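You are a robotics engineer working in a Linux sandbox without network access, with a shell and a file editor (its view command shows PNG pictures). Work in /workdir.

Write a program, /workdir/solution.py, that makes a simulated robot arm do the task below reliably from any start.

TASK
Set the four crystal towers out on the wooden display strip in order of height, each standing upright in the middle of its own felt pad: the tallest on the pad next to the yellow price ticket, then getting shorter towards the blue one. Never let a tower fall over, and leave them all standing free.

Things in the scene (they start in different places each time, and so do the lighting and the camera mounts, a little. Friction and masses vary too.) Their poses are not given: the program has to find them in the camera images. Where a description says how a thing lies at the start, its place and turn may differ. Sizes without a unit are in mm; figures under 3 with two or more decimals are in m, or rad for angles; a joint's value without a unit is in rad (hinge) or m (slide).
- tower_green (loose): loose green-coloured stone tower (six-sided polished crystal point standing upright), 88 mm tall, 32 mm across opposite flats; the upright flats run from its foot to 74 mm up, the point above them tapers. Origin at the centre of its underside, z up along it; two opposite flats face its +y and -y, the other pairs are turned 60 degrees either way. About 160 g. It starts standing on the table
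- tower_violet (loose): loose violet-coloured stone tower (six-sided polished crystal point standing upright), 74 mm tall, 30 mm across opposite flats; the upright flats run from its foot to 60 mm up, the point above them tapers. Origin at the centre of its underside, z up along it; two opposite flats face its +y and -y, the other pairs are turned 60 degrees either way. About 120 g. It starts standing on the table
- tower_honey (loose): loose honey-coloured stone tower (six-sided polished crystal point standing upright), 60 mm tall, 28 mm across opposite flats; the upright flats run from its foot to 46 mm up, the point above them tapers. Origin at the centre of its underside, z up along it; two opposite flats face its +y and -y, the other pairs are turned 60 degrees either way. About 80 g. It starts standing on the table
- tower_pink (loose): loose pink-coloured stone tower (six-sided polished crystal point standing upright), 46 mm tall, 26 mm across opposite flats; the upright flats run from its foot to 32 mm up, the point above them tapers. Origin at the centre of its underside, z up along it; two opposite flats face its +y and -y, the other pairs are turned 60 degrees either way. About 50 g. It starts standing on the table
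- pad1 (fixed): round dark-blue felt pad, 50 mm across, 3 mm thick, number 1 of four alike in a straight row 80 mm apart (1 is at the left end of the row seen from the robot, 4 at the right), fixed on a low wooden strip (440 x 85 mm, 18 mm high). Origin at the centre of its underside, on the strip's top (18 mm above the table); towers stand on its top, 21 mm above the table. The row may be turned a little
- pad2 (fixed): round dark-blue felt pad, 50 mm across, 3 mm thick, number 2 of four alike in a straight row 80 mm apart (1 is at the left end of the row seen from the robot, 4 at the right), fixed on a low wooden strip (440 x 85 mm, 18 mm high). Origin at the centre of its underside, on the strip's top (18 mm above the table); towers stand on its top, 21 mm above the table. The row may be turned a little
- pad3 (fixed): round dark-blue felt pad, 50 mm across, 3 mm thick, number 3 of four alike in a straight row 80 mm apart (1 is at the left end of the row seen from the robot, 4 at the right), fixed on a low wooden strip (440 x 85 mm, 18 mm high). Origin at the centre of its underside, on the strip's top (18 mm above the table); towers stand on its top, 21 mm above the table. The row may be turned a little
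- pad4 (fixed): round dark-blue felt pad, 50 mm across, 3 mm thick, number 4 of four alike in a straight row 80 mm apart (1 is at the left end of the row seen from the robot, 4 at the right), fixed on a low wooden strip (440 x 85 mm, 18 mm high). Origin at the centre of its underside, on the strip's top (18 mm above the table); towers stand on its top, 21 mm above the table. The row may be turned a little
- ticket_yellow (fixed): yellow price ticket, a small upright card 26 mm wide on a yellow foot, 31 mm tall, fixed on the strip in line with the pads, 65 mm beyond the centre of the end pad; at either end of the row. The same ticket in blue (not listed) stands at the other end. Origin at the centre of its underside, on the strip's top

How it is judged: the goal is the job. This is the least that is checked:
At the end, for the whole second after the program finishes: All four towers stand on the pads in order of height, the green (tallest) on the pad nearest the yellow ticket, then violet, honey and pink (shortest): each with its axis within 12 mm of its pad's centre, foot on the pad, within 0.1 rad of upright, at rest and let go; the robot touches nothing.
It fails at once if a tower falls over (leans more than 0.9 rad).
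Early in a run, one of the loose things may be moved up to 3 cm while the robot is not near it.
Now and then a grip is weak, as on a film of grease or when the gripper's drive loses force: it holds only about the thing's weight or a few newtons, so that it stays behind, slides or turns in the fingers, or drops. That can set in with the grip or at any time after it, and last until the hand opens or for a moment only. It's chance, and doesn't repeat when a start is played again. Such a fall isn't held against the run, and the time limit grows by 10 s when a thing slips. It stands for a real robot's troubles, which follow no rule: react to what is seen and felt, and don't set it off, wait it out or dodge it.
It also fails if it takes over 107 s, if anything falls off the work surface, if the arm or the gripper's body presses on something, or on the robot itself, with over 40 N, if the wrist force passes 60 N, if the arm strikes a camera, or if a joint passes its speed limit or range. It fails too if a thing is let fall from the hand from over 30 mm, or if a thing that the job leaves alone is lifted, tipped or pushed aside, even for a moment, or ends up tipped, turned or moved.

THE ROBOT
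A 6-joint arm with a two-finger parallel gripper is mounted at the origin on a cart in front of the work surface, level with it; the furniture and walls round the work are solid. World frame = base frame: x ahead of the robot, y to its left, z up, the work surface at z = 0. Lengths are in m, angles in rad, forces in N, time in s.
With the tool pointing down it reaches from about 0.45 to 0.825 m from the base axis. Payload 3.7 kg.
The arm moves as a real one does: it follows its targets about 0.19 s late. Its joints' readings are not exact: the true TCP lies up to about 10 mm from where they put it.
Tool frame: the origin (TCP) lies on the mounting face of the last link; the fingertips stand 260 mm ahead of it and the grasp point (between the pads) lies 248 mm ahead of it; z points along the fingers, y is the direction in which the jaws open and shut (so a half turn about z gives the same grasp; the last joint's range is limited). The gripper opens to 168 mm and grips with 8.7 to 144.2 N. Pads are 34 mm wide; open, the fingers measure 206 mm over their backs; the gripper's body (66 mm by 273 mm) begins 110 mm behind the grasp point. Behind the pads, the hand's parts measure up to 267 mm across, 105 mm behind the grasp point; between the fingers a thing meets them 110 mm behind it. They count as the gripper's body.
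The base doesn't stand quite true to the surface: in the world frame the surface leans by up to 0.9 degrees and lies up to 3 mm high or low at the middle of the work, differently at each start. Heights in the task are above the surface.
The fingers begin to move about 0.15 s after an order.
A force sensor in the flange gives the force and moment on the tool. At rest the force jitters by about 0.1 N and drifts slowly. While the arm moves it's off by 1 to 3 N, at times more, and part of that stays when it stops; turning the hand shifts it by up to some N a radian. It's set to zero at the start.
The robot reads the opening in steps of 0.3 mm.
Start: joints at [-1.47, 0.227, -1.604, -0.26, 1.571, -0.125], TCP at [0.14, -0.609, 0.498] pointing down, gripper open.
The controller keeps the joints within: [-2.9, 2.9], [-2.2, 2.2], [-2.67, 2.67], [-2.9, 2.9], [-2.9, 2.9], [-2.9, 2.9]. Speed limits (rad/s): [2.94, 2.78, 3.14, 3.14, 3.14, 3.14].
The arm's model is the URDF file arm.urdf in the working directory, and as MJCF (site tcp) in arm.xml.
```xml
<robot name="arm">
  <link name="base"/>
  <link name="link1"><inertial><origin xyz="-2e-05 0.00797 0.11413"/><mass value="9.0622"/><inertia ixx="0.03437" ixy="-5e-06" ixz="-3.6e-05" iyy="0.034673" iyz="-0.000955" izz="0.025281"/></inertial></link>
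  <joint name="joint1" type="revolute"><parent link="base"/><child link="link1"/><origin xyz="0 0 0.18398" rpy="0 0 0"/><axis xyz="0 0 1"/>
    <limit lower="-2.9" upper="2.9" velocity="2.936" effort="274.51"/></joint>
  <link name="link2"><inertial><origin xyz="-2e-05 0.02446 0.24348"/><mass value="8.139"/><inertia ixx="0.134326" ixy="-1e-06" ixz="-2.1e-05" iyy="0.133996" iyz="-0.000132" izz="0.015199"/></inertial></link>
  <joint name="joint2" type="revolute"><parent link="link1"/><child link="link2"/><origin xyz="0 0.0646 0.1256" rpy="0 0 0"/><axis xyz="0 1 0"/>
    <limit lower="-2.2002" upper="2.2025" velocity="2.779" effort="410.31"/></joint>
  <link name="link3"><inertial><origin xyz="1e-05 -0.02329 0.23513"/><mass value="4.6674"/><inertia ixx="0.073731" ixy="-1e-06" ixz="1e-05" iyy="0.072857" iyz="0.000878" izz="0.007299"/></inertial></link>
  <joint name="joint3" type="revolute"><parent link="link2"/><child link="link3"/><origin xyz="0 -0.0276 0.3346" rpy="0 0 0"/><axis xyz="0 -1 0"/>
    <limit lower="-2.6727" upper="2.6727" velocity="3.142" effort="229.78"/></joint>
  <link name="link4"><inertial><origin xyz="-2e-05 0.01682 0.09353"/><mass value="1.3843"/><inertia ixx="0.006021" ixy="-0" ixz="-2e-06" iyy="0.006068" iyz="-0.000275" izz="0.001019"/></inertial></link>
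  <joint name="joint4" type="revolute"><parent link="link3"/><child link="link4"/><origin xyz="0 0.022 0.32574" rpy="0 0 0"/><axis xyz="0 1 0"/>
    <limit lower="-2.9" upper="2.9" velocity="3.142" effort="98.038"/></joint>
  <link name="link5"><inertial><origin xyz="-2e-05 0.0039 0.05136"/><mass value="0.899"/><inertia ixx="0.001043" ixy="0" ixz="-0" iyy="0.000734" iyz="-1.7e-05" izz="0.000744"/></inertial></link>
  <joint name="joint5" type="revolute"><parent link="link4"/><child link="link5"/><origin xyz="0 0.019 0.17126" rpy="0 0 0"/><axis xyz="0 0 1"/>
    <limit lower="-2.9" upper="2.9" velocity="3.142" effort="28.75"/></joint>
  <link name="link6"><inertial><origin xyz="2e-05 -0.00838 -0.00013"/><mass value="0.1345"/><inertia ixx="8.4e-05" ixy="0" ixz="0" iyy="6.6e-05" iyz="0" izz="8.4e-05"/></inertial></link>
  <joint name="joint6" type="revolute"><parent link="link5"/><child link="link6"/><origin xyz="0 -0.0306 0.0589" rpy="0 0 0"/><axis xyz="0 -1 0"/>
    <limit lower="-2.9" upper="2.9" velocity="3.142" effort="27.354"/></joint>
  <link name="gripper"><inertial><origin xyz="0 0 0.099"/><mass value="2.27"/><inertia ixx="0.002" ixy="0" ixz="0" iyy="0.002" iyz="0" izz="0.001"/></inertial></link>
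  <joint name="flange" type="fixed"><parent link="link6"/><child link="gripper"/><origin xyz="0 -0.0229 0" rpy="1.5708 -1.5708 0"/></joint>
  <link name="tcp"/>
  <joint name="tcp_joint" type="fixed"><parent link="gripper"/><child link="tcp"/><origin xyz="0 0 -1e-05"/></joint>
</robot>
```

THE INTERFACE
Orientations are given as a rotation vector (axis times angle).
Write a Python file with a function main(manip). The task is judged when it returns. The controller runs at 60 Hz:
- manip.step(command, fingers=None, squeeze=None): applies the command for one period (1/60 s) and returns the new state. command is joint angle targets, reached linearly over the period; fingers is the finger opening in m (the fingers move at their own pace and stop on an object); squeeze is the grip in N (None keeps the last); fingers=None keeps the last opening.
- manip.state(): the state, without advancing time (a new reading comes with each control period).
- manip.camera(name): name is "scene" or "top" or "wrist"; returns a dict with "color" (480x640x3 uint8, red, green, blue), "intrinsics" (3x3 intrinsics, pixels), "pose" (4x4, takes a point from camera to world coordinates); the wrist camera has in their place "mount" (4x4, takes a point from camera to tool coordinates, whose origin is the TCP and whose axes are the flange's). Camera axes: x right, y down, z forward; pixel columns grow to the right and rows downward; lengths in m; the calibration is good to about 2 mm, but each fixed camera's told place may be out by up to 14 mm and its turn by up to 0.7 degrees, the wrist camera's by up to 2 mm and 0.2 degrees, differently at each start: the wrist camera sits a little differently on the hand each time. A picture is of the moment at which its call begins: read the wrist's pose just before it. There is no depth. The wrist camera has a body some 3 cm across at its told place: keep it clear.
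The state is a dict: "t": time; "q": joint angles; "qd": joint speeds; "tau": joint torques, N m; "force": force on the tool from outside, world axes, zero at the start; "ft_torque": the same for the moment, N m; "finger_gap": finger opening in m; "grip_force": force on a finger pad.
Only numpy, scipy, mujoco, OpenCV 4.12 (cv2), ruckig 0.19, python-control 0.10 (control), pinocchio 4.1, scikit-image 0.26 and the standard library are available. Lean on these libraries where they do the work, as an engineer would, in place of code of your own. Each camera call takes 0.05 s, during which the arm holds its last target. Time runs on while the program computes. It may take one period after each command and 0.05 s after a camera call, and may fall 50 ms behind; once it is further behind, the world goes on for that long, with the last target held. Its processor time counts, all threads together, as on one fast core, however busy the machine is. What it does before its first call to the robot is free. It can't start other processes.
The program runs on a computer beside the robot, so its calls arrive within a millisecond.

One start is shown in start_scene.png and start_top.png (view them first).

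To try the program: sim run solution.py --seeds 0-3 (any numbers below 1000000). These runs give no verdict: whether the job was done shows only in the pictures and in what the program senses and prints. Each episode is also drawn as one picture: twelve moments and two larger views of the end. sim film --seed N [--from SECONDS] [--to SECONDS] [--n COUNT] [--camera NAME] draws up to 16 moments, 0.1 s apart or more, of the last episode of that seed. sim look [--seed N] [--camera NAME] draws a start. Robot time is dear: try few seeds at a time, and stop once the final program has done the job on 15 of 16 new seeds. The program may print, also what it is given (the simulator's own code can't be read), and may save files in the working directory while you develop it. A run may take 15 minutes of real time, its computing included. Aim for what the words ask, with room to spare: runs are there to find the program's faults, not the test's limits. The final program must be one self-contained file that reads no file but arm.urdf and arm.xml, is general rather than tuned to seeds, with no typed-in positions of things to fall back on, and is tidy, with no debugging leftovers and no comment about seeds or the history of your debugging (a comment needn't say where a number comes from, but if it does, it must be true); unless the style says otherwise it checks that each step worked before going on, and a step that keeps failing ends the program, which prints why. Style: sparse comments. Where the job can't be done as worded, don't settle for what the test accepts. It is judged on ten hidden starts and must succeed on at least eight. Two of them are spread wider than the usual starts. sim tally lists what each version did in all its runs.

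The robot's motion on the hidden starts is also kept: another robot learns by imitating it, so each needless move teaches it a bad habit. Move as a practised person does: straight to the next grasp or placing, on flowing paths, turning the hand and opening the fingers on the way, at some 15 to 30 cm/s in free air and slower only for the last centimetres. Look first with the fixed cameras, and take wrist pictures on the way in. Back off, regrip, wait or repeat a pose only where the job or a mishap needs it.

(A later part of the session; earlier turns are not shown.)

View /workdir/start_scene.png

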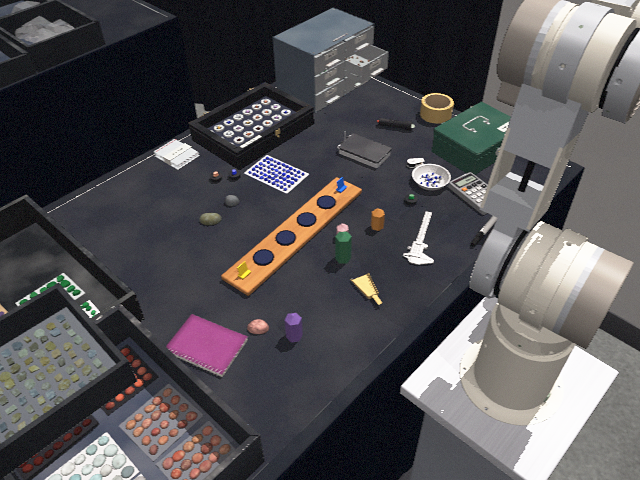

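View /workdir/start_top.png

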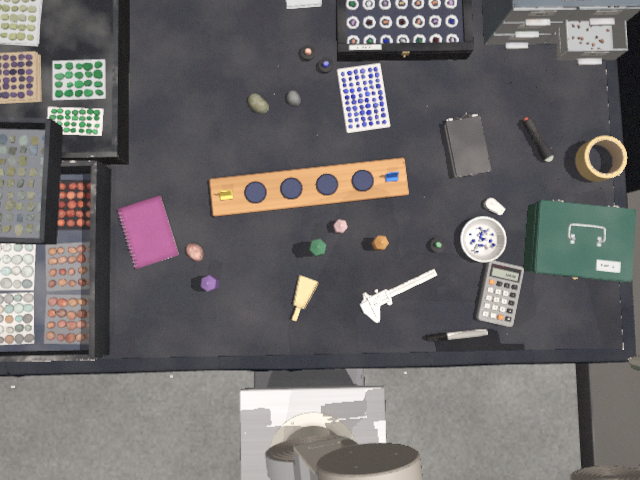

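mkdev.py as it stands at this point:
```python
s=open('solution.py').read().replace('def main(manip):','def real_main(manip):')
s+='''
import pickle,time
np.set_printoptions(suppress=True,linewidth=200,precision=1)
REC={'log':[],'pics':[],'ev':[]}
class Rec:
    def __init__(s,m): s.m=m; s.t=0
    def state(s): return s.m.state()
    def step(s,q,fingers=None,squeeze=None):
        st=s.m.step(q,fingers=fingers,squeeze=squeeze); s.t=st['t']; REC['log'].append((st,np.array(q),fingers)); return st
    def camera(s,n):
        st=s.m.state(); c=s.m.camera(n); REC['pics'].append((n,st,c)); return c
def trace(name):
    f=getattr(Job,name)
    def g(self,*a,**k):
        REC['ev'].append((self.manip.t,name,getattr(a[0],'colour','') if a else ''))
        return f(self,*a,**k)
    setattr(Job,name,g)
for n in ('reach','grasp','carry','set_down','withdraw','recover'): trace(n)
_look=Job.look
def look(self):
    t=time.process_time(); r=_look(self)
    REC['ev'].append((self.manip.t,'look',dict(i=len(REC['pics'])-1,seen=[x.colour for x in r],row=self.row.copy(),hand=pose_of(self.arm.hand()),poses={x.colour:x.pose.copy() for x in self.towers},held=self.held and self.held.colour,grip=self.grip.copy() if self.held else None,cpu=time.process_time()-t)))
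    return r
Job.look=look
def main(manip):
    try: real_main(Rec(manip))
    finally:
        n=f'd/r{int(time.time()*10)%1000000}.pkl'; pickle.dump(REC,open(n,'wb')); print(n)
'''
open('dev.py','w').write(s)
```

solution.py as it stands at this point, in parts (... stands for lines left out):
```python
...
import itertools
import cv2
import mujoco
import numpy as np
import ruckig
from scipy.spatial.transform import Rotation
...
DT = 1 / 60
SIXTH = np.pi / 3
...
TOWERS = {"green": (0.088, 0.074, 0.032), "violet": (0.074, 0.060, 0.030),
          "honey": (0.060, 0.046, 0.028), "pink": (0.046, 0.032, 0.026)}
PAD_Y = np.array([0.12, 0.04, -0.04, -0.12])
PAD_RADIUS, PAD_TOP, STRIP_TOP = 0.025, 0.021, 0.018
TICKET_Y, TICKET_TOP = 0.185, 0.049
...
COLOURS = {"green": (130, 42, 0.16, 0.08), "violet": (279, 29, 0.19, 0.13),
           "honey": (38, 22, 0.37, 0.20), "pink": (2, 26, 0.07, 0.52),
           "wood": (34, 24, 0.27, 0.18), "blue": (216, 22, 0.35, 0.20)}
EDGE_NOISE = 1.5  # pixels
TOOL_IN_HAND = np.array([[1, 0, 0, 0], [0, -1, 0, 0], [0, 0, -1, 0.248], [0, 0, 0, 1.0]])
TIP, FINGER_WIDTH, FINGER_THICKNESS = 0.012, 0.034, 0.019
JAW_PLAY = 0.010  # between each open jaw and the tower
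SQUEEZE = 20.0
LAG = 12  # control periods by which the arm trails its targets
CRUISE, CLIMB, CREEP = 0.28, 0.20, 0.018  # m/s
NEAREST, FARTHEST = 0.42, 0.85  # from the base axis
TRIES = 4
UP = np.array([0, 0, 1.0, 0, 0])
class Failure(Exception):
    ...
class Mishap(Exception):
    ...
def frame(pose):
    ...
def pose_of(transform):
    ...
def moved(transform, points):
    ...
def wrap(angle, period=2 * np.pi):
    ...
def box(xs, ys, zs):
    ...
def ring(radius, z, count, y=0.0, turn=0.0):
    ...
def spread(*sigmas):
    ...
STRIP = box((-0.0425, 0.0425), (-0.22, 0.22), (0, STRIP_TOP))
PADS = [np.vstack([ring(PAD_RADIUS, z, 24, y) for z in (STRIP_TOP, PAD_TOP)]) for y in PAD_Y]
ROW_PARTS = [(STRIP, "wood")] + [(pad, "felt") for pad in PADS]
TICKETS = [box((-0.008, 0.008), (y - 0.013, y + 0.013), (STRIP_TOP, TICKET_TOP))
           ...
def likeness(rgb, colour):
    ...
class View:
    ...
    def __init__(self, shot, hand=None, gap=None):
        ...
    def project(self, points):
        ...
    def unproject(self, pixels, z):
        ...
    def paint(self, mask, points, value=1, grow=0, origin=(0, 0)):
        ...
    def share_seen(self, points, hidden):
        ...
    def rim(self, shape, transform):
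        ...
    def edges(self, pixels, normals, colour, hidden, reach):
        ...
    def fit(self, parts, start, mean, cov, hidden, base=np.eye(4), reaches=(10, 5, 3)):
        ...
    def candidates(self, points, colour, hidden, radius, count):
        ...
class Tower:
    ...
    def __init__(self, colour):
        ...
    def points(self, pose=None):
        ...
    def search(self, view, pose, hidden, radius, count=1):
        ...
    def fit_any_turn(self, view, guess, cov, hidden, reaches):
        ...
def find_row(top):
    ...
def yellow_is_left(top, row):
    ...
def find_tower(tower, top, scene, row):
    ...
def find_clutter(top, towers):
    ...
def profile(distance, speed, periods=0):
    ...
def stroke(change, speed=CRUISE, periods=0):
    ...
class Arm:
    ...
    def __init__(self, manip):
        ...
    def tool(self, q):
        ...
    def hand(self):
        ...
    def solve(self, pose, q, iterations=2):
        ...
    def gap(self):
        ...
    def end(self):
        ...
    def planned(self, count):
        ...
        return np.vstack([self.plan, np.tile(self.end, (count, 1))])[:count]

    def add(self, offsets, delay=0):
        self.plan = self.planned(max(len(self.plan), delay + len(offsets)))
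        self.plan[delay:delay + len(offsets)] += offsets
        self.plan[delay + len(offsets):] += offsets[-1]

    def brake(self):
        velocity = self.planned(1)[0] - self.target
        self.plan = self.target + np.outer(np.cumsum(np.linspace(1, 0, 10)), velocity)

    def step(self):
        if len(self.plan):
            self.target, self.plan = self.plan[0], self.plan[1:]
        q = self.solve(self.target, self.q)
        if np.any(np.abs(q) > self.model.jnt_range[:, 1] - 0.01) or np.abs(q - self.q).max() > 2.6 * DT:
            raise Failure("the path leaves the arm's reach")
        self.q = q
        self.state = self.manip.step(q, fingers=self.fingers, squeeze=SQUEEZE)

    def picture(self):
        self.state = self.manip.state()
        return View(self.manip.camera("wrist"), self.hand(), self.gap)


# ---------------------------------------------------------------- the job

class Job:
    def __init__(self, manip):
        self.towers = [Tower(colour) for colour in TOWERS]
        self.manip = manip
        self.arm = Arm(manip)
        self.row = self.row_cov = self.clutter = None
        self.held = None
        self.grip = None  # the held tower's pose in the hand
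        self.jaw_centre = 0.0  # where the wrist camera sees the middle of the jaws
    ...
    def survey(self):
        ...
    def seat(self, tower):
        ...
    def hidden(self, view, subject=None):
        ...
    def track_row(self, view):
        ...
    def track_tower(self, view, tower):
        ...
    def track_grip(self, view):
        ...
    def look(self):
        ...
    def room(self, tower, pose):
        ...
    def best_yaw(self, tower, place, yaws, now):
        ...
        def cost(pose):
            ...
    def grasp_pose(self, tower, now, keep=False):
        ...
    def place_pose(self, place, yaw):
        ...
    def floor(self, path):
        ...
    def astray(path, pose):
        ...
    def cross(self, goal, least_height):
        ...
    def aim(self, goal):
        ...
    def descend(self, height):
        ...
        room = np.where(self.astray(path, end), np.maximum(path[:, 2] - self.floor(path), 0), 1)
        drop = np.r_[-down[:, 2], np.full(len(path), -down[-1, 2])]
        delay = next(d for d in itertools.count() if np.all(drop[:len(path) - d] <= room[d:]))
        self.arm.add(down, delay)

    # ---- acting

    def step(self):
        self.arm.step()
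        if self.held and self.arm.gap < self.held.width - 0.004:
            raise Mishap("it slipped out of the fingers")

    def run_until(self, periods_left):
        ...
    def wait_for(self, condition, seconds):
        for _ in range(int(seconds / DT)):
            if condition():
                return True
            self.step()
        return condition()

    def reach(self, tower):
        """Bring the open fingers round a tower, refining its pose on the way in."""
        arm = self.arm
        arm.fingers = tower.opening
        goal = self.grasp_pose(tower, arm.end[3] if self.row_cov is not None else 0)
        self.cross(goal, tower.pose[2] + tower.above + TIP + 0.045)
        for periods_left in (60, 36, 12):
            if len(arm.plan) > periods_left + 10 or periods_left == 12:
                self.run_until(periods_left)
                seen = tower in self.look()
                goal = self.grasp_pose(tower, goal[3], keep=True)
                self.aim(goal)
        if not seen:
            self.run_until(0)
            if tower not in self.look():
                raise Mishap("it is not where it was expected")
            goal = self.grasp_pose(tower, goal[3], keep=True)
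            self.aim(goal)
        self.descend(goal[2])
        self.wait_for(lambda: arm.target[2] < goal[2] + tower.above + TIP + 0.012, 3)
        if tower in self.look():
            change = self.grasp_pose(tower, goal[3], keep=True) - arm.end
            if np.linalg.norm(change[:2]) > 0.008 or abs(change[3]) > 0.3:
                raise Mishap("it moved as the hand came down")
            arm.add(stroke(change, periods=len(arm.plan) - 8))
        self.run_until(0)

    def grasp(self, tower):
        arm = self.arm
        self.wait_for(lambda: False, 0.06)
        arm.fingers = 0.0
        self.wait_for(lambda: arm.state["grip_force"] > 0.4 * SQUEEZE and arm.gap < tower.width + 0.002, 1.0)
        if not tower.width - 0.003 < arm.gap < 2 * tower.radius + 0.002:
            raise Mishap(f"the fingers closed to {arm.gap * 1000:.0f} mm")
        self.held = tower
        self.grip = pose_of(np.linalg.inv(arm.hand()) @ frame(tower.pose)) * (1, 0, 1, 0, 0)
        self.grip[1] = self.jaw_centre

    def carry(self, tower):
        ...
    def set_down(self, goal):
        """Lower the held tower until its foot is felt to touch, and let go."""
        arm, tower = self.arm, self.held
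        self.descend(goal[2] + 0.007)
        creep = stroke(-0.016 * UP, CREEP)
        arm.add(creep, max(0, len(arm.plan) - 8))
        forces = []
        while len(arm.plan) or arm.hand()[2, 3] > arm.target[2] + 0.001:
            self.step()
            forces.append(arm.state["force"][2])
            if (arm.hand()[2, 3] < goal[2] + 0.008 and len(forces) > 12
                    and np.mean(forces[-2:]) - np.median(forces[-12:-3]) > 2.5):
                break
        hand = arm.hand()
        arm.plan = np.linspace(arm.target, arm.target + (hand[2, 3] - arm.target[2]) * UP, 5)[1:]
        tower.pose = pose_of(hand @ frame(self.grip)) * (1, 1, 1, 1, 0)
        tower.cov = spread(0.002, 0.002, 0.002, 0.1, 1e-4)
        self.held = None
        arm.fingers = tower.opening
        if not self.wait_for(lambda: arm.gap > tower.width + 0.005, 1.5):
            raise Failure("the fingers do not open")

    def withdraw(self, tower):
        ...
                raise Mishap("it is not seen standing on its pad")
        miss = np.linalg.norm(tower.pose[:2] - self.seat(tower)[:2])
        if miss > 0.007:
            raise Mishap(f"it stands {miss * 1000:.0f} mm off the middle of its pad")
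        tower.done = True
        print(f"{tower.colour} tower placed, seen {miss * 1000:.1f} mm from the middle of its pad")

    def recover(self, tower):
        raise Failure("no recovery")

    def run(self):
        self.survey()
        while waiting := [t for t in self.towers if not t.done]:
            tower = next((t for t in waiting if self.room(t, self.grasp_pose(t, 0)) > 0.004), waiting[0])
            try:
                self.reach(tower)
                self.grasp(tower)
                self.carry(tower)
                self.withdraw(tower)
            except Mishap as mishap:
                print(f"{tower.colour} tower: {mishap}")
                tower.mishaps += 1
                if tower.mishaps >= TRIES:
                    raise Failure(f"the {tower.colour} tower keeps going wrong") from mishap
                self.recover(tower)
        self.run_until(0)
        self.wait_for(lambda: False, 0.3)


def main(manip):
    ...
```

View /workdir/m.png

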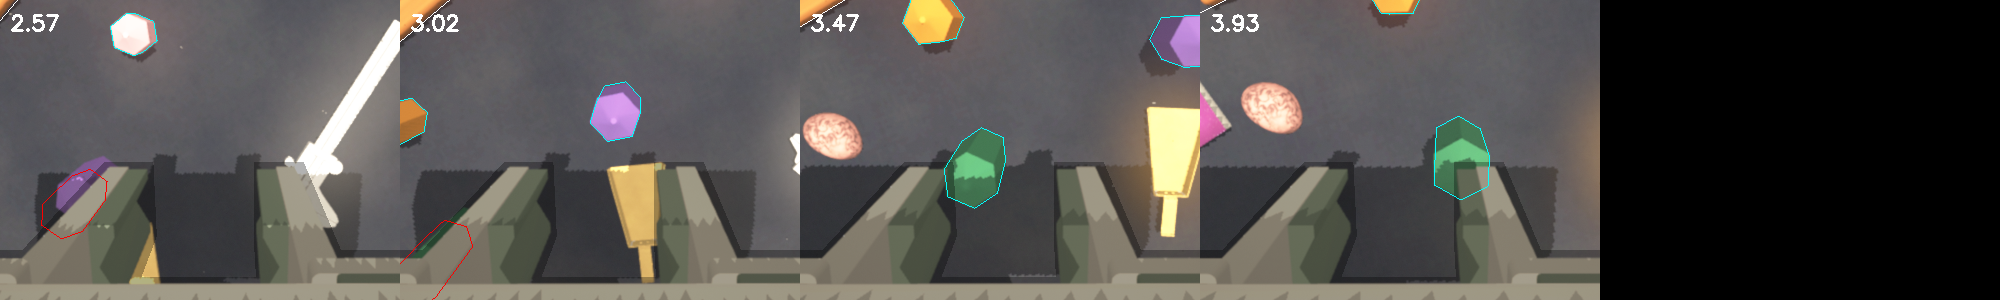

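```bash
cd /workdir; python - <<'E'
s=open('solution.py').read()
def rep(a,b):
    global s
    assert s.count(a)==1,a
    s=s.replace(a,b)
def between(a,b,new):
    global s
    i=s.index(a); j=s.index(b,i); s=s[:i]+new+s[j:]
between('    def brake(self):','    def step(self):','''    def halt(self, overrun=0.6):
        """Drop the plan, drawing the target back towards where the trailing arm is."""
        lead = self.target - pose_of(self.hand())
        self.plan = np.linspace(self.target, self.target - (1 - overrun) * lead, 6)[1:]

''')
between('    def picture(self):','\n\n# -----','''    def picture(self):
        """Take a wrist picture, hurrying before and after it so that the arm keeps its pace."""
        if len(self.plan) > 3:
            ahead = self.planned(9)
            hurried = np.stack([(ahead[0::3] + ahead[1::3]) / 2, ahead[2::3]], axis=1).reshape(6, 5)
            self.plan = np.vstack([hurried, self.plan[9:]])
            for _ in range(3):
                self.step()
        self.state = self.manip.state()
        return View(self.manip.camera("wrist"), self.hand(), self.gap)
''')
between('    def reach(self, tower):','    def grasp(self','''    def reach(self, tower):
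        """Bring the open fingers round a tower, refining its pose on the way in."""
        arm = self.arm
        arm.fingers = tower.opening
        goal = self.grasp_pose(tower, arm.end[3] if tower.cov is not None or self.row_cov is not None else 0)
        self.cross(goal, tower.pose[2] + tower.above + TIP + (0.025 if tower.mishaps else 0.045))
        for periods_left in (64, 40, 18):
            if len(arm.plan) > periods_left + 6 or periods_left == 18:
                self.run_until(periods_left)
                seen = tower in self.look()
                goal = self.grasp_pose(tower, goal[3], keep=True)
                self.aim(goal)
        if not seen:
            self.run_until(0)
            if tower not in self.look():
                raise Mishap("it is not where it was expected")
            goal = self.grasp_pose(tower, goal[3], keep=True)
            self.aim(goal)
        self.descend(goal[2])
        start_force = arm.state["force"][2]
        for height in (tower.above + TIP + 0.022, 0.012):
            self.wait_for(lambda: arm.target[2] < goal[2] + height, 3)
            if arm.state["force"][2] - start_force > 10:
                raise Mishap("the fingers came down on something")
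            if tower in self.look():
                change = self.grasp_pose(tower, goal[3], keep=True) - arm.end
                if np.linalg.norm(change[:2]) > 0.008 or abs(change[3]) > 0.3:
                    raise Mishap("it moved as the hand came down")
                arm.add(stroke(change, periods=len(arm.plan) - 8))
        self.run_until(4)

''')
rep('''        self.wait_for(lambda: False, 0.06)
''','')
rep('''        self.look()
        self.jaw_centre = self.grip[1]
''','''        self.look()
        self.jaw_centre = self.grip[1]
        if first[2] - self.grip[2] > 0.005:
            raise Mishap("it slid in the fingers")
''')
rep('''        arm.plan = np.linspace(arm.target, arm.target + (hand[2, 3] - arm.target[2]) * UP, 5)[1:]
''','''        arm.halt(overrun=0)
''')
between('    def recover(self','    def run(self','''    def recover(self, tower):
        arm = self.arm
        arm.halt()
        if self.held:
            raise Failure("no recovery")
        arm.fingers = tower.opening
        self.run_until(0)

''')
open('solution.py','w').write(s)
E
python mkdev.py; sim run dev.py --seeds 1; python an.py
```

```text
seed 1: ran (26.43 s, 0.13 s of it while the program computed)
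  peaks (forces smoothed over 0.04 s; joint_speed as a share of its limit): {'wrist_N': 24.86, 'joint_speed': 0.44}
  printed:
    green tower: it moved as the hand came down
    green tower placed, seen 1.5 mm from the middle of its pad
    violet tower placed, seen 3.0 mm from the middle of its pad
    honey tower placed, seen 2.1 mm from the middle of its pad
    pink tower placed, seen 1.8 mm from the middle of its pad
    d/r148210.pkl
seed 1 drawn, picture: /workdir/pics/film_5_1.png
1 run
0.00 reach green
   2.55 cpu26 seen p    hand[ 412.9 -119.7  180.3 -620.3] row[601.7  82.5  -0.  177.9] green[ 396.8  170.1   48.1 -263.8    0. ] 
   2.95 cpu31 seen vhp  hand[ 418.7   -4.2  166.6 -473.3] row[601.7  82.5  -0.  177.9] green[ 396.8  170.1   48.1 -263.8    0. ] 
   3.32 cpu23 seen vhp  hand[ 409.3  106.1  153.9 -338.8] row[601.7  82.5  -0.  177.9] green[ 396.8  170.1   48.1 -263.8    0. ] 
   3.57 cpu21 seen gvh  hand[ 397.5  159.9  145.7 -271.8] row[601.7  82.5  -0.  177.9] green[ 400.   151.2   38.9 -263.4    0. ] 
   4.03 cpu27 seen gvh  hand[ 401.1  160.9  133.4 -264.5] row[601.7  82.5  -0.  177.9] green[ 390.8  132.2   39.7 -262.7    0. ] 
4.03 recover green
4.17 reach green
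   4.43 cpu21 seen gvh  hand[ 400.6  153.3  112.5 -264.1] row[601.7  82.5  -0.  177.9] green[ 390.6  132.6   39.3 -260.     0. ] 
   4.70 cpu21 seen gvh  hand[ 394.7  137.6  119.1 -262.9] row[601.7  82.5  -0.  177.9] green[ 390.7  132.9   39.2 -268.8    0. ] 
   5.07 cpu23 seen gvh  hand[ 392.7  132.8   76.6 -262.2] row[601.7  82.5  -0.  177.9] green[ 390.5  133.3   39.7 -236.8    0. ] 
5.37 grasp green
5.70 carry green
   6.15 cpu21 seen gvh  hand[ 386.8  132.6   54.7 -237. ] row[601.7  82.5  -0.  177.9] green[ 386.2  133.7   54.6 -242.2   10.9] grip[-0.8  0.9 -0.1 -5.3 -0.3]
   6.52 cpu24 seen gvh  hand[ 420.7  143.1  124.2 -177.8] row[601.7  82.5  -0.  177.9] green[ 420.   144.1  124.7 -182.5    2.6] grip[-0.8  0.8  0.5 -4.7 13.9]
   6.93 cpu17 seen g    hand[519.1 178.4 133.5  33.9] row[607.2  64.9  -9.7 186.9] green[518.4 179.3 129.3  36.1  22.3] grip[-0.7  0.9 -4.2  2.2 24.3]
6.93 set_down 
8.45 withdraw green
   8.83 cpu19 seen g    hand[583.9 181.7  71.4 163.4] row[607.   64.9  -9.4 188. ] green[585.9 183.3  57.6 189.3   0. ] 
8.83 reach violet
   9.22 cpu16 seen gh   hand[583.7 178.1 136.1 167.7] row[606.9  64.7  -9.4 187.5] violet[436.5 -11.   32.4 271.2   0. ] 
   9.62 cpu27 seen hp   hand[533.3 112.6 146.3 203.5] row[606.4  65.6 -10.1 187. ] violet[436.5 -11.   32.4 271.2   0. ] 
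   9.98 cpu27 seen hp   hand[472.9  32.8 147.3 246.6] row[605.8  67.  -10.8 185.6] violet[436.5 -11.   32.4 271.2   0. ] 
   10.23 cpu17 seen vhp  hand[444.9  -5.  148.5 263.1] row[606.   67.8 -11.  185.7] violet[434.8  -8.5  31.9 276.5   0. ] 
   10.75 cpu27 seen vhp  hand[437.3  -9.6 125.5 276.7] row[606.   67.8 -11.  185.7] violet[434.3  -8.3  30.6 279.7   0. ] 
   11.05 cpu27 seen vh   hand[436.3  -9.3  68.2 277.8] row[606.   67.8 -11.  185.7] violet[433.8  -8.1  29.9 284.5   0. ] 
11.22 grasp violet
11.55 carry violet
   12.00 cpu31 seen v    hand[431.3  -8.2  45.  285.1] row[606.   67.8 -11.  185.7] violet[430.5  -7.3  44.3 284.3  14.7] grip[-0.6  1.1 -0.7 -0.8  6.9]
   12.32 cpu22 seen vhp  hand[458.5   4.6  86.8 363.5] row[606.2  67.5 -10.9 186.3] violet[457.6   5.7  86.7 344.8  -5.4] grip[ -0.5   1.3  -0.1 -18.7   4.6]
   12.73 cpu30 seen vh   hand[544.8  67.3  87.2 685.6] row[605.8  66.1  -9.8 186. ] violet[543.7  67.8  86.6 675.3   5.5] grip[ -0.5   1.1  -0.6 -10.3   6.4]
12.73 set_down 
14.18 withdraw violet
   14.57 cpu19 seen gvh  hand[597.7 105.2  56.2 884.7] row[605.5  65.4 -10.2 185.7] violet[600.8 106.1  48.9 909.   -0. ] 
14.57 reach honey
   14.87 cpu29 seen gh   hand[599.1 105.5 108.1 876.5] row[605.5  65.  -10.8 186.1] honey[499.6 145.5  21.5 322.2   0. ] 
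   15.23 cpu42 seen h    hand[550.3 125.2 135.3 598.2] row[606.2  65.  -10.1 186.5] honey[500.  145.5  21.4 316.2   0. ] 
   15.78 cpu28 seen gh   hand[503.5 145.  111.6 320.9] row[606.8  65.1 -10.3 187.4] honey[500.6 145.7  20.3 326.    0. ] 
   16.05 cpu30 seen gh   hand[502.4 144.8  59.6 317.7] row[606.9  65.3 -10.4 187.1] honey[500.4 145.9  20.  327.1   0. ] 
16.17 grasp honey
16.50 carry honey
   16.95 cpu47 seen h    hand[498.  144.5  36.8 327.2] row[606.9  65.4 -10.1 185.9] honey[496.5 145.2  34.4 326.2  13.4] grip[-1.2  1.1 -2.4 -1.   5.2]
   17.55 cpu22 seen hg   hand[572.3  73.7 141.3 207.3] row[605.9  66.  -10.1 186.8] honey[571.   74.5 138.8 204.9  -3.1] grip[-1.2  1.1 -2.4 -2.4  5.6]
17.55 set_down 
19.28 withdraw honey
   19.65 cpu21 seen vh   hand[612.7  26.   47.  127.2] row[605.8  66.7  -9.1 188.3] honey[615.2  26.6  39.6 144.9   0. ] 
19.65 reach pink
   20.17 cpu21 seen vh   hand[602.4   8.7 113.6  43.8] row[605.7  66.9  -9.2 187.3] pink[ 508.5 -107.2   14.3 -489.4    0. ] 
   20.53 cpu16 seen hp   hand[ 544.6  -63.6  114.7 -283.2] row[605.7  68.2  -9.7 185.4] pink[ 508.3 -106.5   14.3 -489.4    0. ] 
   21.03 cpu14 seen p    hand[ 510.8 -106.7   96.9 -484.5] row[606.3  69.1 -10.4 183.4] pink[ 508.6 -105.6   14.  -488.4    0. ] 
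   21.28 cpu19 seen p    hand[ 509.2 -106.4   50.3 -486.7] row[606.9  70.  -12.7 183.8] pink[ 508.5 -105.3   13.4 -491.5    0. ] 
21.43 grasp pink
21.77 carry pink
   22.22 cpu17 seen p    hand[ 505.8 -105.2   29.1 -492.6] row[607.1  70.4 -12.8 185.1] pink[ 505.4 -104.1   27.5 -499.3   32.1] grip[-0.8  0.8 -1.7 -6.7 24.4]
   22.68 cpu27 seen ph   hand[ 571.5  -78.3   76.6 -596.8] row[605.8  68.5 -11.9 186.9] pink[ 571.4  -77.2   74.9 -607.3   12.4] grip[ -0.8   0.8  -1.7 -10.5  17.8]
22.68 set_down 
23.98 withdraw pink
   24.33 cpu27 seen      hand[ 626.8  -50.4   38.  -691.6] row[605.8  68.5 -11.9 186.9] pink[ 628.7  -49.6   31.8 -702.1   -0. ] 
   24.72 cpu13 seen p    hand[ 630.1  -51.    94.5 -691.7] row[606.   67.5 -11.5 185.7] pink[ 629.9  -50.    31.7 -685.7    0. ]
```

View /workdir/m.png

View /workdir/p.png

View /workdir/pics/film_5_1.png

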